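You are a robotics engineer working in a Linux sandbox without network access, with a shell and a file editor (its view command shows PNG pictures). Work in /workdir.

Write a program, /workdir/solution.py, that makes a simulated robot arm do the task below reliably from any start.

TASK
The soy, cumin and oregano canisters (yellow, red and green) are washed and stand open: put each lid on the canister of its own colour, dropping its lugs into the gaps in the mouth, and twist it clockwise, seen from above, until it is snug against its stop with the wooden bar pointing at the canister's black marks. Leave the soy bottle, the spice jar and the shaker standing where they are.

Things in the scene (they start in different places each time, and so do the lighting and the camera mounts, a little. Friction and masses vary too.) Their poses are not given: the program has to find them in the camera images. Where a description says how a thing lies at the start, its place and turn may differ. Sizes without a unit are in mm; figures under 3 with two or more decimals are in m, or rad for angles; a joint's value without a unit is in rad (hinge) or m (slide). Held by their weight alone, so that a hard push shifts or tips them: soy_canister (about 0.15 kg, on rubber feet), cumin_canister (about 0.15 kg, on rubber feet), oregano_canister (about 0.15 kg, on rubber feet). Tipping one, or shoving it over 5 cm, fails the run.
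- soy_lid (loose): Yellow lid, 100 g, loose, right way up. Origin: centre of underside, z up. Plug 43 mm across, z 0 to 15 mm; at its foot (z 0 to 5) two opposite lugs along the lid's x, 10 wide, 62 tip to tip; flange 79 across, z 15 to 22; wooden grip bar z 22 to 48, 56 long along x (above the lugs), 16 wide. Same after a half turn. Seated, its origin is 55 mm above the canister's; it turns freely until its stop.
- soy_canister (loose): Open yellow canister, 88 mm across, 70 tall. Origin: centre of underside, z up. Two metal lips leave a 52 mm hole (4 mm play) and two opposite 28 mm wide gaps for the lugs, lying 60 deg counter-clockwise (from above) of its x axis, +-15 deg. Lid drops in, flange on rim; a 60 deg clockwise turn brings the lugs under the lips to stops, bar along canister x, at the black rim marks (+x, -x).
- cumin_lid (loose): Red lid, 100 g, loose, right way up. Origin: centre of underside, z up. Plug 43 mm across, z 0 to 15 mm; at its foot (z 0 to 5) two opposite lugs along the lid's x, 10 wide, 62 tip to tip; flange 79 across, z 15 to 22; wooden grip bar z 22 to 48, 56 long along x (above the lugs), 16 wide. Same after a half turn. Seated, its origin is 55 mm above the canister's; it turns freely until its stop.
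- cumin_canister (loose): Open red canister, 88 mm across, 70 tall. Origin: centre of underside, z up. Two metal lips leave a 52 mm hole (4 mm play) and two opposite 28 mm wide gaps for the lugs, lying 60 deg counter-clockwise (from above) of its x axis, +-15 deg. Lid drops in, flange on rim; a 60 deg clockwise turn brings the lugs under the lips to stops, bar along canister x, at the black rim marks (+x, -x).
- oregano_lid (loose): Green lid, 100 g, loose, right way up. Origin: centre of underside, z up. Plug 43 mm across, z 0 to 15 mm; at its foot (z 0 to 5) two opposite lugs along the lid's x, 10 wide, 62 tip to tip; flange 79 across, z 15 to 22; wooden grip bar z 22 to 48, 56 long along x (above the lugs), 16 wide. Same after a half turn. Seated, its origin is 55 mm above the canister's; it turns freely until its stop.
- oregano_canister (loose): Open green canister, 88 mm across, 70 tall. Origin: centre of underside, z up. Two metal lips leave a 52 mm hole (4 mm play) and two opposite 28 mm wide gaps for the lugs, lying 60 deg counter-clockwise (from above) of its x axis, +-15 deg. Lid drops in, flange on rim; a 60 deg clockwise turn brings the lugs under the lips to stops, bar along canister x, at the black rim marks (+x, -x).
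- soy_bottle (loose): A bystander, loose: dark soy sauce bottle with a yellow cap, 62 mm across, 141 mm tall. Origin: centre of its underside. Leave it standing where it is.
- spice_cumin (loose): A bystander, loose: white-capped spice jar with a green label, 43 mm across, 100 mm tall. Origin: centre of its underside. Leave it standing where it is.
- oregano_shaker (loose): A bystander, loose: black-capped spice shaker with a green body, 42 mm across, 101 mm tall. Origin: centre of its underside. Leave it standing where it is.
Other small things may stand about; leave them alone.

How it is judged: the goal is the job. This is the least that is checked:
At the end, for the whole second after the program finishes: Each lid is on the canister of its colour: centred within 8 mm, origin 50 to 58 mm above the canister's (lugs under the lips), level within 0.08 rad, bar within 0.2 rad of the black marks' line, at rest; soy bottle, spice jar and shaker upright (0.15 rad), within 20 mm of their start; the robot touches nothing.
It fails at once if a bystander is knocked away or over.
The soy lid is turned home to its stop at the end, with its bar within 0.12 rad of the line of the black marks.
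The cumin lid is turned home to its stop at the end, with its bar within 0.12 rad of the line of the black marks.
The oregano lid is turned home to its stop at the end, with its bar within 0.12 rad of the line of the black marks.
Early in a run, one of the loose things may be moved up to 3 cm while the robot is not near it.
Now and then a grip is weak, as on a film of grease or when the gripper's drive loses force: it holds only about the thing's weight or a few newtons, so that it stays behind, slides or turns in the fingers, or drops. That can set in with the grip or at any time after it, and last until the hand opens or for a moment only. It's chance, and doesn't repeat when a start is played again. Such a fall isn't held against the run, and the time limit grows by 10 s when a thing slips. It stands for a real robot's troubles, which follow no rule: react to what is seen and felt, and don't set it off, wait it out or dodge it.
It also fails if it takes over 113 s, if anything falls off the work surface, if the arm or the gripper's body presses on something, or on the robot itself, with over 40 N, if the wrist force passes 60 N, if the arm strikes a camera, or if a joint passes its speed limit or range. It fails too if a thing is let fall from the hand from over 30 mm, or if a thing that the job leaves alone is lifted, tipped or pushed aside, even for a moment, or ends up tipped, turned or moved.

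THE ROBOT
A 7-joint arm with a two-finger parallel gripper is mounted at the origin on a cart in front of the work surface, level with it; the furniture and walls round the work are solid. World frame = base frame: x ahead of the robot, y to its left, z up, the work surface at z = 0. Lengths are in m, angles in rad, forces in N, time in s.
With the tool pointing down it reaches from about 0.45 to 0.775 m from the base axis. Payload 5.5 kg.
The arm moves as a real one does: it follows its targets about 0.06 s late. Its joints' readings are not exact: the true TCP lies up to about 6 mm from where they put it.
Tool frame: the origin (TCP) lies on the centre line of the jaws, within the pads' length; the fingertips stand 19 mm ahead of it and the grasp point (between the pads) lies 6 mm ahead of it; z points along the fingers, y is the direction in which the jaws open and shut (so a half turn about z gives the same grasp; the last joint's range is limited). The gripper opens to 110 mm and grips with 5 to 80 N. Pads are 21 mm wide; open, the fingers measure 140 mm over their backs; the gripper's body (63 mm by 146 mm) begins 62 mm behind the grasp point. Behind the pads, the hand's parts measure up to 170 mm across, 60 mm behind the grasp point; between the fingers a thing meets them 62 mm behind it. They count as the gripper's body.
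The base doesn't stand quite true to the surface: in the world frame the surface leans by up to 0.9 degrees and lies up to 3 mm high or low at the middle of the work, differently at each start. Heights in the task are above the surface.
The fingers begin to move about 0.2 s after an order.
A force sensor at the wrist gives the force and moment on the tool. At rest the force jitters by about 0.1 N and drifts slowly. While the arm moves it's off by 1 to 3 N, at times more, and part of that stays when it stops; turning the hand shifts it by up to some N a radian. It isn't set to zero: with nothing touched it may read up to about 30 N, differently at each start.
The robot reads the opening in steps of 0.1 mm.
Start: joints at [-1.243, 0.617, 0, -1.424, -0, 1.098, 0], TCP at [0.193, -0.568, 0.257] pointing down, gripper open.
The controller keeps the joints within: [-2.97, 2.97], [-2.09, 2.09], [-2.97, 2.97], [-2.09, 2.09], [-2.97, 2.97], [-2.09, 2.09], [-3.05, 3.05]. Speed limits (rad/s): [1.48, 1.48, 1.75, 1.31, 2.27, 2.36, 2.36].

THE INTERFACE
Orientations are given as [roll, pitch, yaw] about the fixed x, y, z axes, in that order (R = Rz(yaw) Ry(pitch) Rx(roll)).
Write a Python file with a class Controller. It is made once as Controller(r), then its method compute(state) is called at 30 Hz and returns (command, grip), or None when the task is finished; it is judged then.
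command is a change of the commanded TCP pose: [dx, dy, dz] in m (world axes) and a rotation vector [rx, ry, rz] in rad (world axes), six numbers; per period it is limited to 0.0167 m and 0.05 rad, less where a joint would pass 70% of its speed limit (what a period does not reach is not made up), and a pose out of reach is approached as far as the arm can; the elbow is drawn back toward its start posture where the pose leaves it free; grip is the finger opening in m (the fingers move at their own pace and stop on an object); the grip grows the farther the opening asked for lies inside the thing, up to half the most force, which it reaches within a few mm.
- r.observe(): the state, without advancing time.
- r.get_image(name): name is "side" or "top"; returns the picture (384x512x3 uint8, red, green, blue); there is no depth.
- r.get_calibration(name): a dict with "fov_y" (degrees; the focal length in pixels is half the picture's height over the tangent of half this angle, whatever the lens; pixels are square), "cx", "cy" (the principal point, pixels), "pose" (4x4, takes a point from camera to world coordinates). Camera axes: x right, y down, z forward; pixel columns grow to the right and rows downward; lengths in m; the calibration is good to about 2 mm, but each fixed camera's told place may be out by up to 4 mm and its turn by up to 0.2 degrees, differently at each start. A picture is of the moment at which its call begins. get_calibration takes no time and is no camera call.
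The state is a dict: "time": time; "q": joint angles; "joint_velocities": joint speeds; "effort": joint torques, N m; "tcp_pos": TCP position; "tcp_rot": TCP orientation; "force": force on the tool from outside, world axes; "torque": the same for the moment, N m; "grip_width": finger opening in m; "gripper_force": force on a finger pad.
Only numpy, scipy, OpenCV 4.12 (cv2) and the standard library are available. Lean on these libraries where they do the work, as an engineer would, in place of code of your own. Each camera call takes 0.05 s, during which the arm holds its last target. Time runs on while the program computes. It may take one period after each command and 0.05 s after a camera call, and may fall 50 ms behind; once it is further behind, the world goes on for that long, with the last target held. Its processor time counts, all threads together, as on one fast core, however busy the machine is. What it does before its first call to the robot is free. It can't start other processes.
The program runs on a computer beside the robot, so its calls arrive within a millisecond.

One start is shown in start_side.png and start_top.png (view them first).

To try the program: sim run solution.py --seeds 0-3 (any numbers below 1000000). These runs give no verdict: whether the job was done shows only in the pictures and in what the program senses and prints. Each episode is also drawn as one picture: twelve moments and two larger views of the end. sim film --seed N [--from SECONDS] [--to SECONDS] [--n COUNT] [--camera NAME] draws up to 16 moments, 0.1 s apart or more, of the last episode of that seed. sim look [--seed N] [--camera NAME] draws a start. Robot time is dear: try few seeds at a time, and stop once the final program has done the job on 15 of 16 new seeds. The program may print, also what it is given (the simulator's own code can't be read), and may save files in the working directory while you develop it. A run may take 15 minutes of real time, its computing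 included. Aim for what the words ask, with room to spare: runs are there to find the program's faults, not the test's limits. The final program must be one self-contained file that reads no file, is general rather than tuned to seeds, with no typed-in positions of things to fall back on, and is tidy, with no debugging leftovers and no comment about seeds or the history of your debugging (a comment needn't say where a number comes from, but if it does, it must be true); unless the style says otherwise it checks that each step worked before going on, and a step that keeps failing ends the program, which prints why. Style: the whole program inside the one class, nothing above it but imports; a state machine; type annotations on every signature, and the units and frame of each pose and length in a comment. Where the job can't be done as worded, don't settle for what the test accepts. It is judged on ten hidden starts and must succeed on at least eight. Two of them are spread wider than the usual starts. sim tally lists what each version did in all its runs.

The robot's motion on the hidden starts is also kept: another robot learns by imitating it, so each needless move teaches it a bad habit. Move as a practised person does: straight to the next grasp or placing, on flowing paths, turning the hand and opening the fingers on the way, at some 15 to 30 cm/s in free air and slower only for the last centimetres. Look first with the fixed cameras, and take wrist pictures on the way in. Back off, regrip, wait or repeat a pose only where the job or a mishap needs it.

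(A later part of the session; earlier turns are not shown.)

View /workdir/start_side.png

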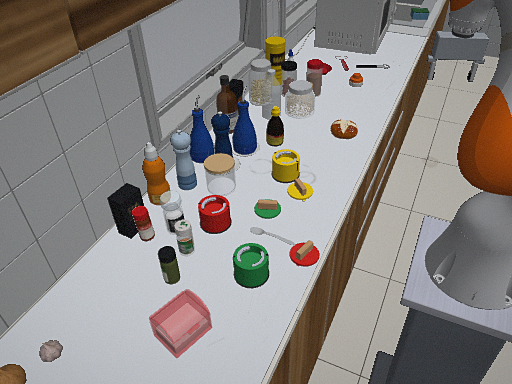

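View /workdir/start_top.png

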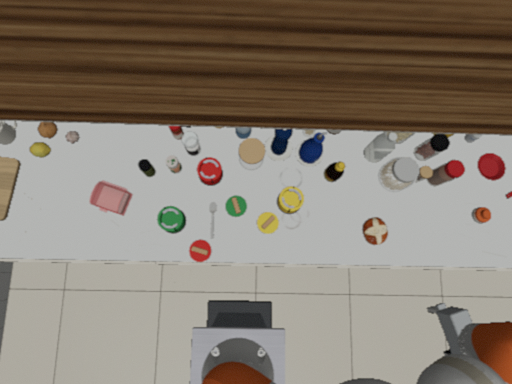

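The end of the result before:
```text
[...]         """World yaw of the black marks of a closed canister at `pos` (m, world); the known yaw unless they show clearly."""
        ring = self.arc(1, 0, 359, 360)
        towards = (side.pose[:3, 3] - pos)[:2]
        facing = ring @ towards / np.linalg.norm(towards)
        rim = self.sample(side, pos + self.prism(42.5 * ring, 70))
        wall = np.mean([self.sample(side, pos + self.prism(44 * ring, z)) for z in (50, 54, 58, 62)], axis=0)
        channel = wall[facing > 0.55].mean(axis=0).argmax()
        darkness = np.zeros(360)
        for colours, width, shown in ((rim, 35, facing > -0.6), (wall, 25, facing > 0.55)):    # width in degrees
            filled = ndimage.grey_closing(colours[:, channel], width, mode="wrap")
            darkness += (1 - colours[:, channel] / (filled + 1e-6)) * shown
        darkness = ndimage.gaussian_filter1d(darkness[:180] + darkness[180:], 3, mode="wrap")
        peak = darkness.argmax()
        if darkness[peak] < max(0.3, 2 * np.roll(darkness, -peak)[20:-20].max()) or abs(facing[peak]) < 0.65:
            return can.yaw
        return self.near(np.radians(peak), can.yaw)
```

```bash
cd /workdir && wc solution.py && sim run solution.py --seeds 100-107 2>&1 | tail -60
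```

```text
  994  6600 56692 solution.py
seed 100: ran (28.8 s, 0.28 s of it while the program computed)
  peaks (forces smoothed over 0.04 s; joint_speed as a share of its limit): {'wrist_N': 20.6, 'joint_speed': 0.6}
  printed:
    5.0 s: the red lid has slid in the fingers
    18.5 s: the green lid has moved
    27.4 s: all lids are on
seed 101: ran (27.11 s, 0.29 s of it while the program computed)
  peaks (forces smoothed over 0.04 s; joint_speed as a share of its limit): {'wrist_N': 21.79, 'joint_speed': 0.7}
  printed:
    21.0 s: the yellow canister has moved
    25.8 s: all lids are on
seed 102: ran (28.46 s, 0.28 s of it while the program computed)
  peaks (forces smoothed over 0.04 s; joint_speed as a share of its limit): {'wrist_N': 27.12, 'joint_speed': 0.64}
  printed:
    10.9 s: the yellow lid has moved
    27.1 s: all lids are on
seed 103: ran (28.37 s, 0.26 s of it while the program computed)
  peaks (forces smoothed over 0.04 s; joint_speed as a share of its limit): {'wrist_N': 27.98, 'joint_speed': 0.7}
  printed:
    5.9 s: the green canister has moved
    27.0 s: all lids are on
seed 104: ran (29.41 s, 0.26 s of it while the program computed)
  peaks (forces smoothed over 0.04 s; joint_speed as a share of its limit): {'wrist_N': 17.52, 'joint_speed': 0.7}
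  printed:
    22.7 s: the red canister has moved
    28.1 s: all lids are on
seed 105: ran (27.57 s, 0.29 s of it while the program computed)
  peaks (forces smoothed over 0.04 s; joint_speed as a share of its limit): {'wrist_N': 18.61, 'joint_speed': 0.64}
  printed:
    2.1 s: the green lid has moved
    26.2 s: all lids are on
seed 106: ran (27.96 s, 0.31 s of it while the program computed)
  peaks (forces smoothed over 0.04 s; joint_speed as a share of its limit): {'wrist_N': 19.98, 'joint_speed': 0.7}
  printed:
    10.5 s: the green lid has moved
    26.6 s: all lids are on
seed 107: ran (28.45 s, 0.3 s of it while the program computed)
  peaks (forces smoothed over 0.04 s; joint_speed as a share of its limit): {'wrist_N': 27.38, 'joint_speed': 0.56}
  printed:
    5.5 s: the yellow canister has moved
    27.1 s: all lids are on
seed 100 drawn, picture: /workdir/pics/film_51_100.png
seed 101 drawn, picture: /workdir/pics/film_51_101.png
seed 102 drawn, picture: /workdir/pics/film_51_102.png
seed 103 drawn, picture: /workdir/pics/film_51_103.png
seed 104 drawn, picture: /workdir/pics/film_51_104.png
seed 105 drawn, picture: /workdir/pics/film_51_105.png
seed 106 drawn, picture: /workdir/pics/film_51_106.png
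seed 107 drawn, picture: /workdir/pics/film_51_107.png
8 run
```

View /workdir/pics/film_51_100.png

View /workdir/pics/film_51_101.png

View /workdir/pics/film_51_102.png

View /workdir/pics/film_51_103.png

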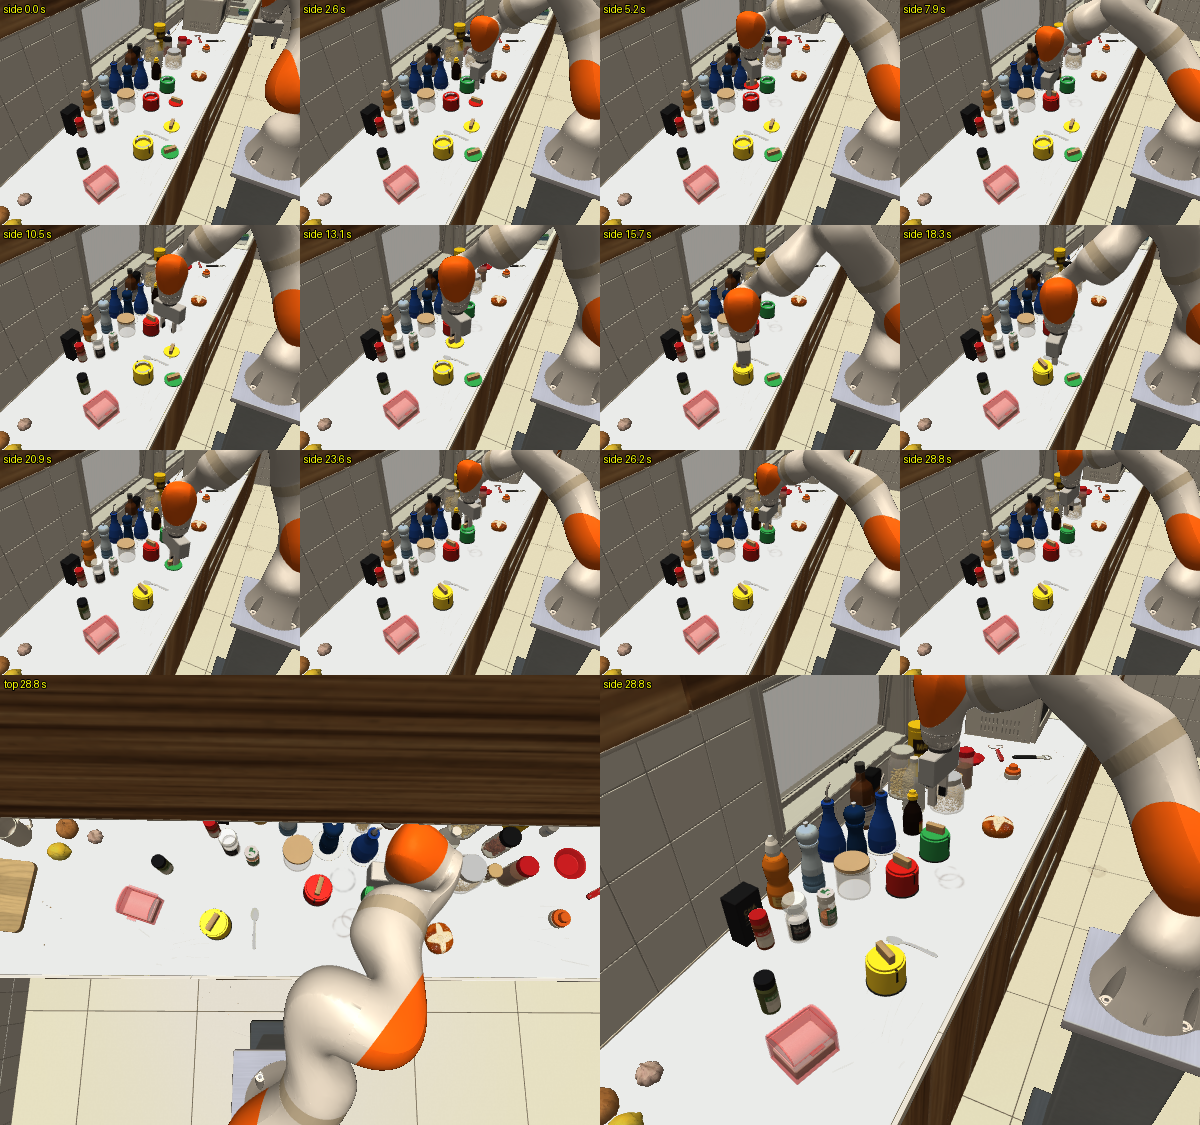

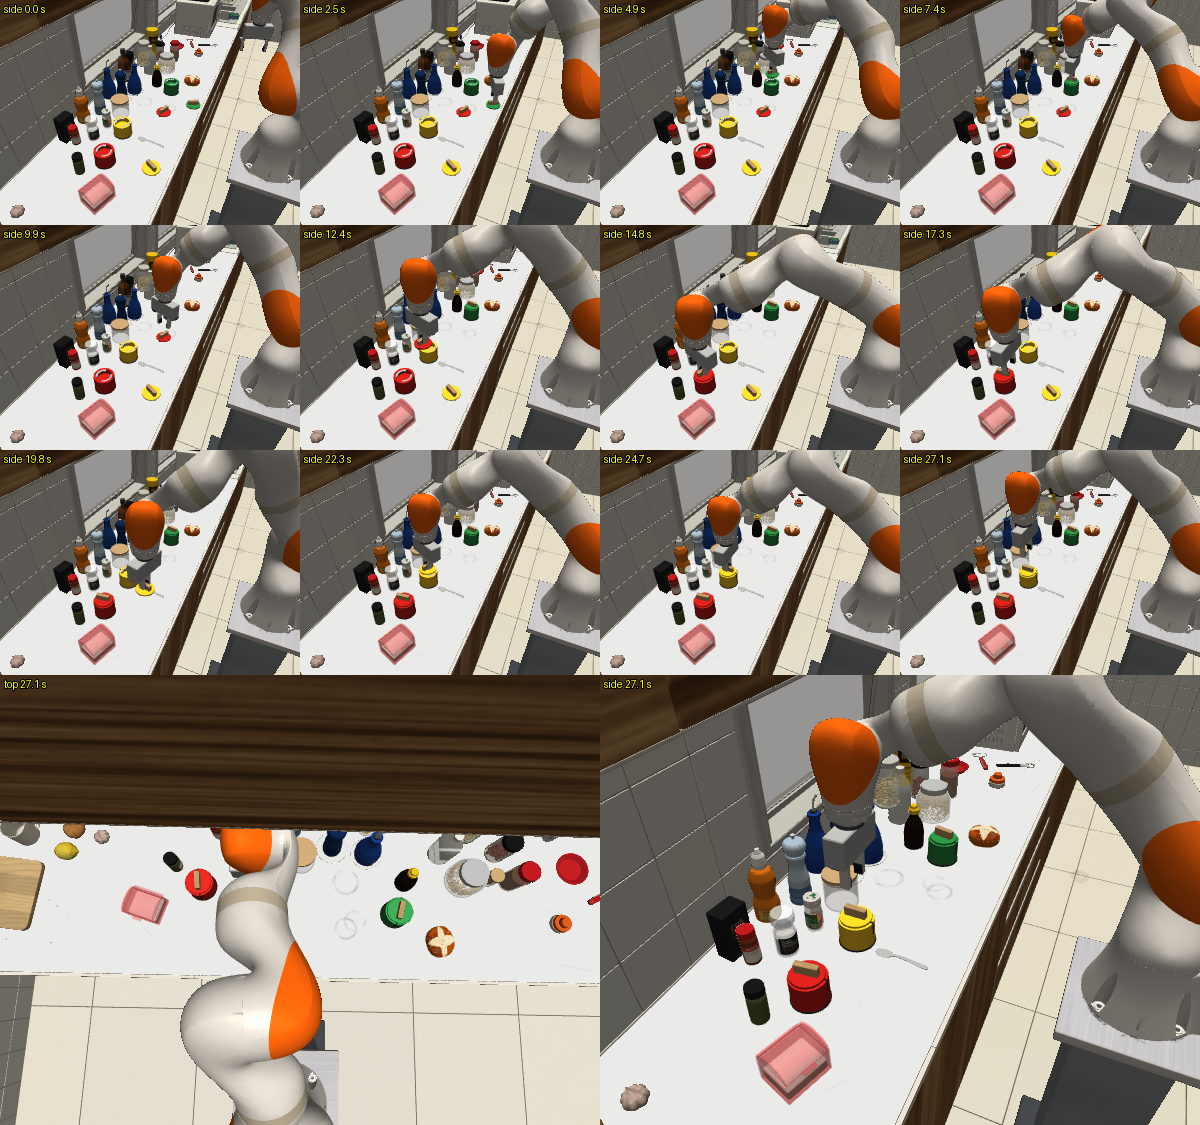

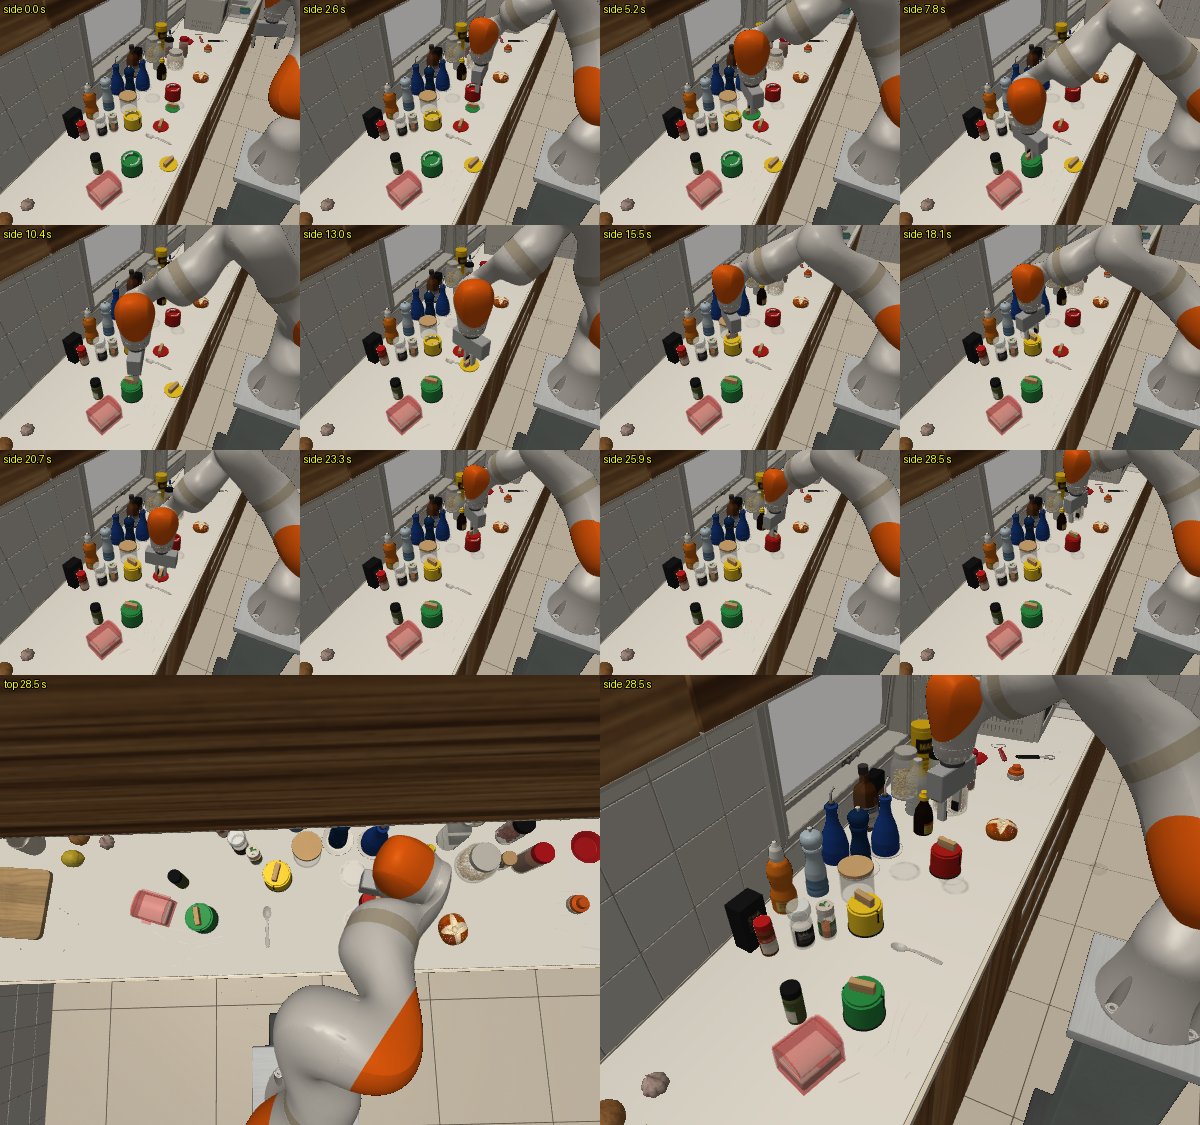

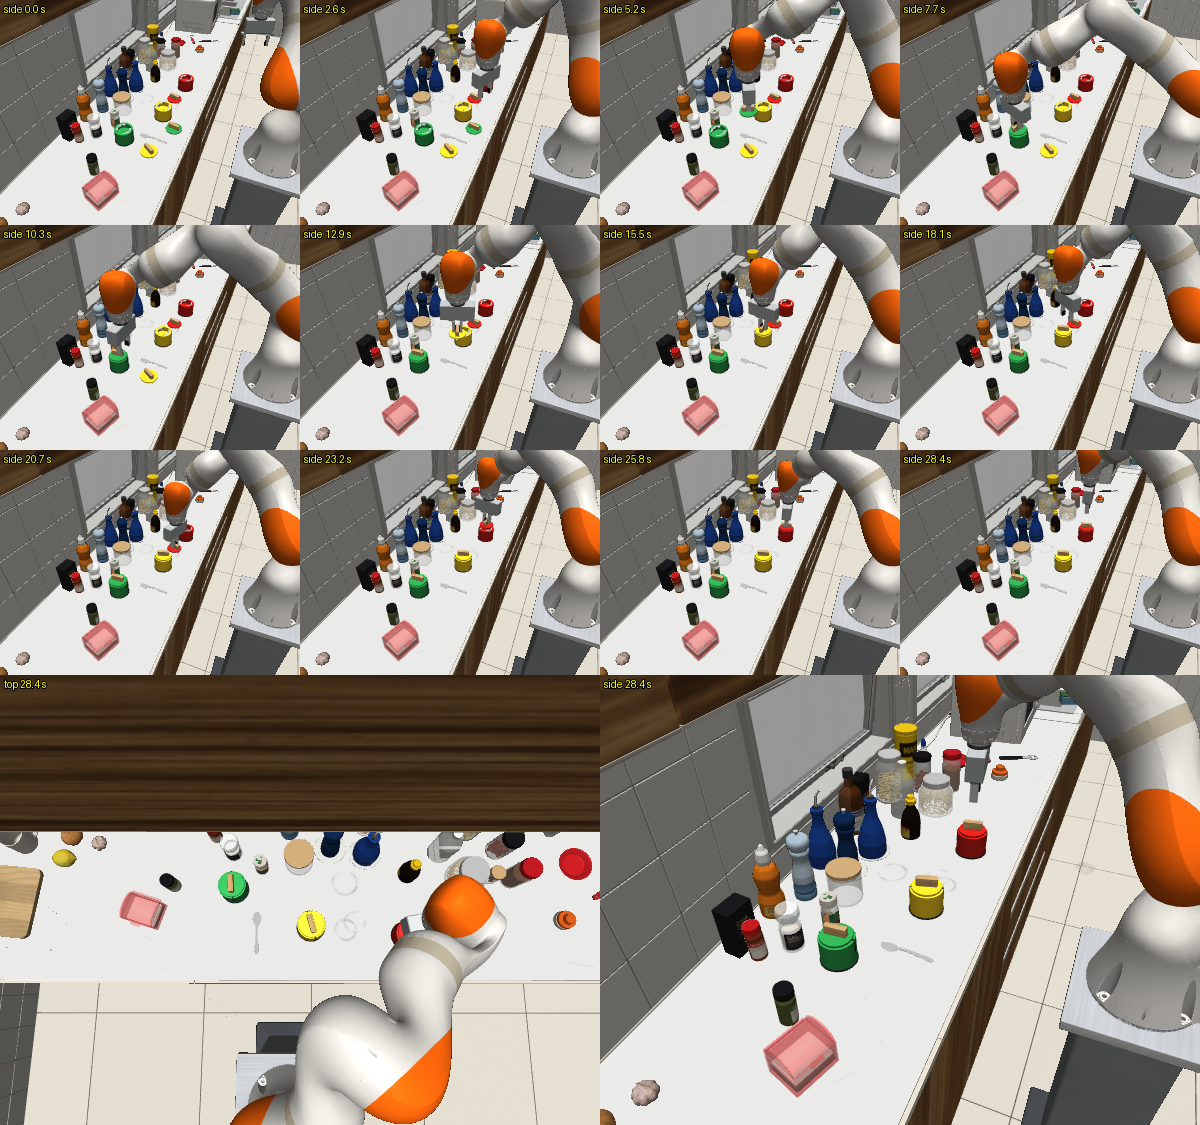

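```bash
cd /workdir && sim run solution.py --seeds 108-115 2>&1 | tail -70
```

```text
seed 108: ran (28.97 s, 0.26 s of it while the program computed)
  peaks (forces smoothed over 0.04 s; joint_speed as a share of its limit): {'wrist_N': 25.95, 'joint_speed': 0.7}
  printed:
    19.5 s: the red lid has moved
    27.6 s: all lids are on
seed 109: ran (28.77 s, 0.29 s of it while the program computed)
  peaks (forces smoothed over 0.04 s; joint_speed as a share of its limit): {'wrist_N': 16.88, 'joint_speed': 0.58}
  printed:
    22.4 s: the red canister has moved
    27.4 s: the green lid was felt to seat, but is hidden from the cameras
    27.4 s: all lids are on
seed 110: ran (26.74 s, 0.33 s of it while the program computed)
  peaks (forces smoothed over 0.04 s; joint_speed as a share of its limit): {'wrist_N': 26.15, 'joint_speed': 0.52}
  printed:
    20.8 s: the red canister has moved
    25.4 s: all lids are on
seed 111: ran (28.95 s, 0.3 s of it while the program computed)
  peaks (forces smoothed over 0.04 s; joint_speed as a share of its limit): {'wrist_N': 27.22, 'joint_speed': 0.7}
  printed:
    22.7 s: the green canister has moved
    27.6 s: all lids are on
seed 112: ran (28.11 s, 0.29 s of it while the program computed)
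  peaks (forces smoothed over 0.04 s; joint_speed as a share of its limit): {'wrist_N': 20.87, 'joint_speed': 0.7}
  printed:
    22.0 s: the green canister has moved
    26.8 s: all lids are on
seed 113: ran (26.82 s, 0.27 s of it while the program computed)
  peaks (forces smoothed over 0.04 s; joint_speed as a share of its limit): {'wrist_N': 29.91, 'joint_speed': 0.7}
  printed:
    9.6 s: the green lid has moved
    25.5 s: all lids are on
seed 114: ran (28.37 s, 0.32 s of it while the program computed)
  peaks (forces smoothed over 0.04 s; joint_speed as a share of its limit): {'wrist_N': 20.43, 'joint_speed': 0.61}
  printed:
    13.8 s: the red canister has moved
    27.0 s: all lids are on
seed 115: ran (28.17 s, 0.33 s of it while the program computed)
  peaks (forces smoothed over 0.04 s; joint_speed as a share of its limit): {'wrist_N': 31.5, 'joint_speed': 0.7}
  printed:
    13.3 s: the red canister has moved
    26.8 s: all lids are on
seed 108 drawn, picture: /workdir/pics/film_59_108.png
seed 109 drawn, picture: /workdir/pics/film_59_109.png
seed 110 drawn, picture: /workdir/pics/film_59_110.png
seed 111 drawn, picture: /workdir/pics/film_59_111.png
seed 112 drawn, picture: /workdir/pics/film_59_112.png
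seed 113 drawn, picture: /workdir/pics/film_59_113.png
seed 114 drawn, picture: /workdir/pics/film_59_114.png
seed 115 drawn, picture: /workdir/pics/film_59_115.png
8 run
```

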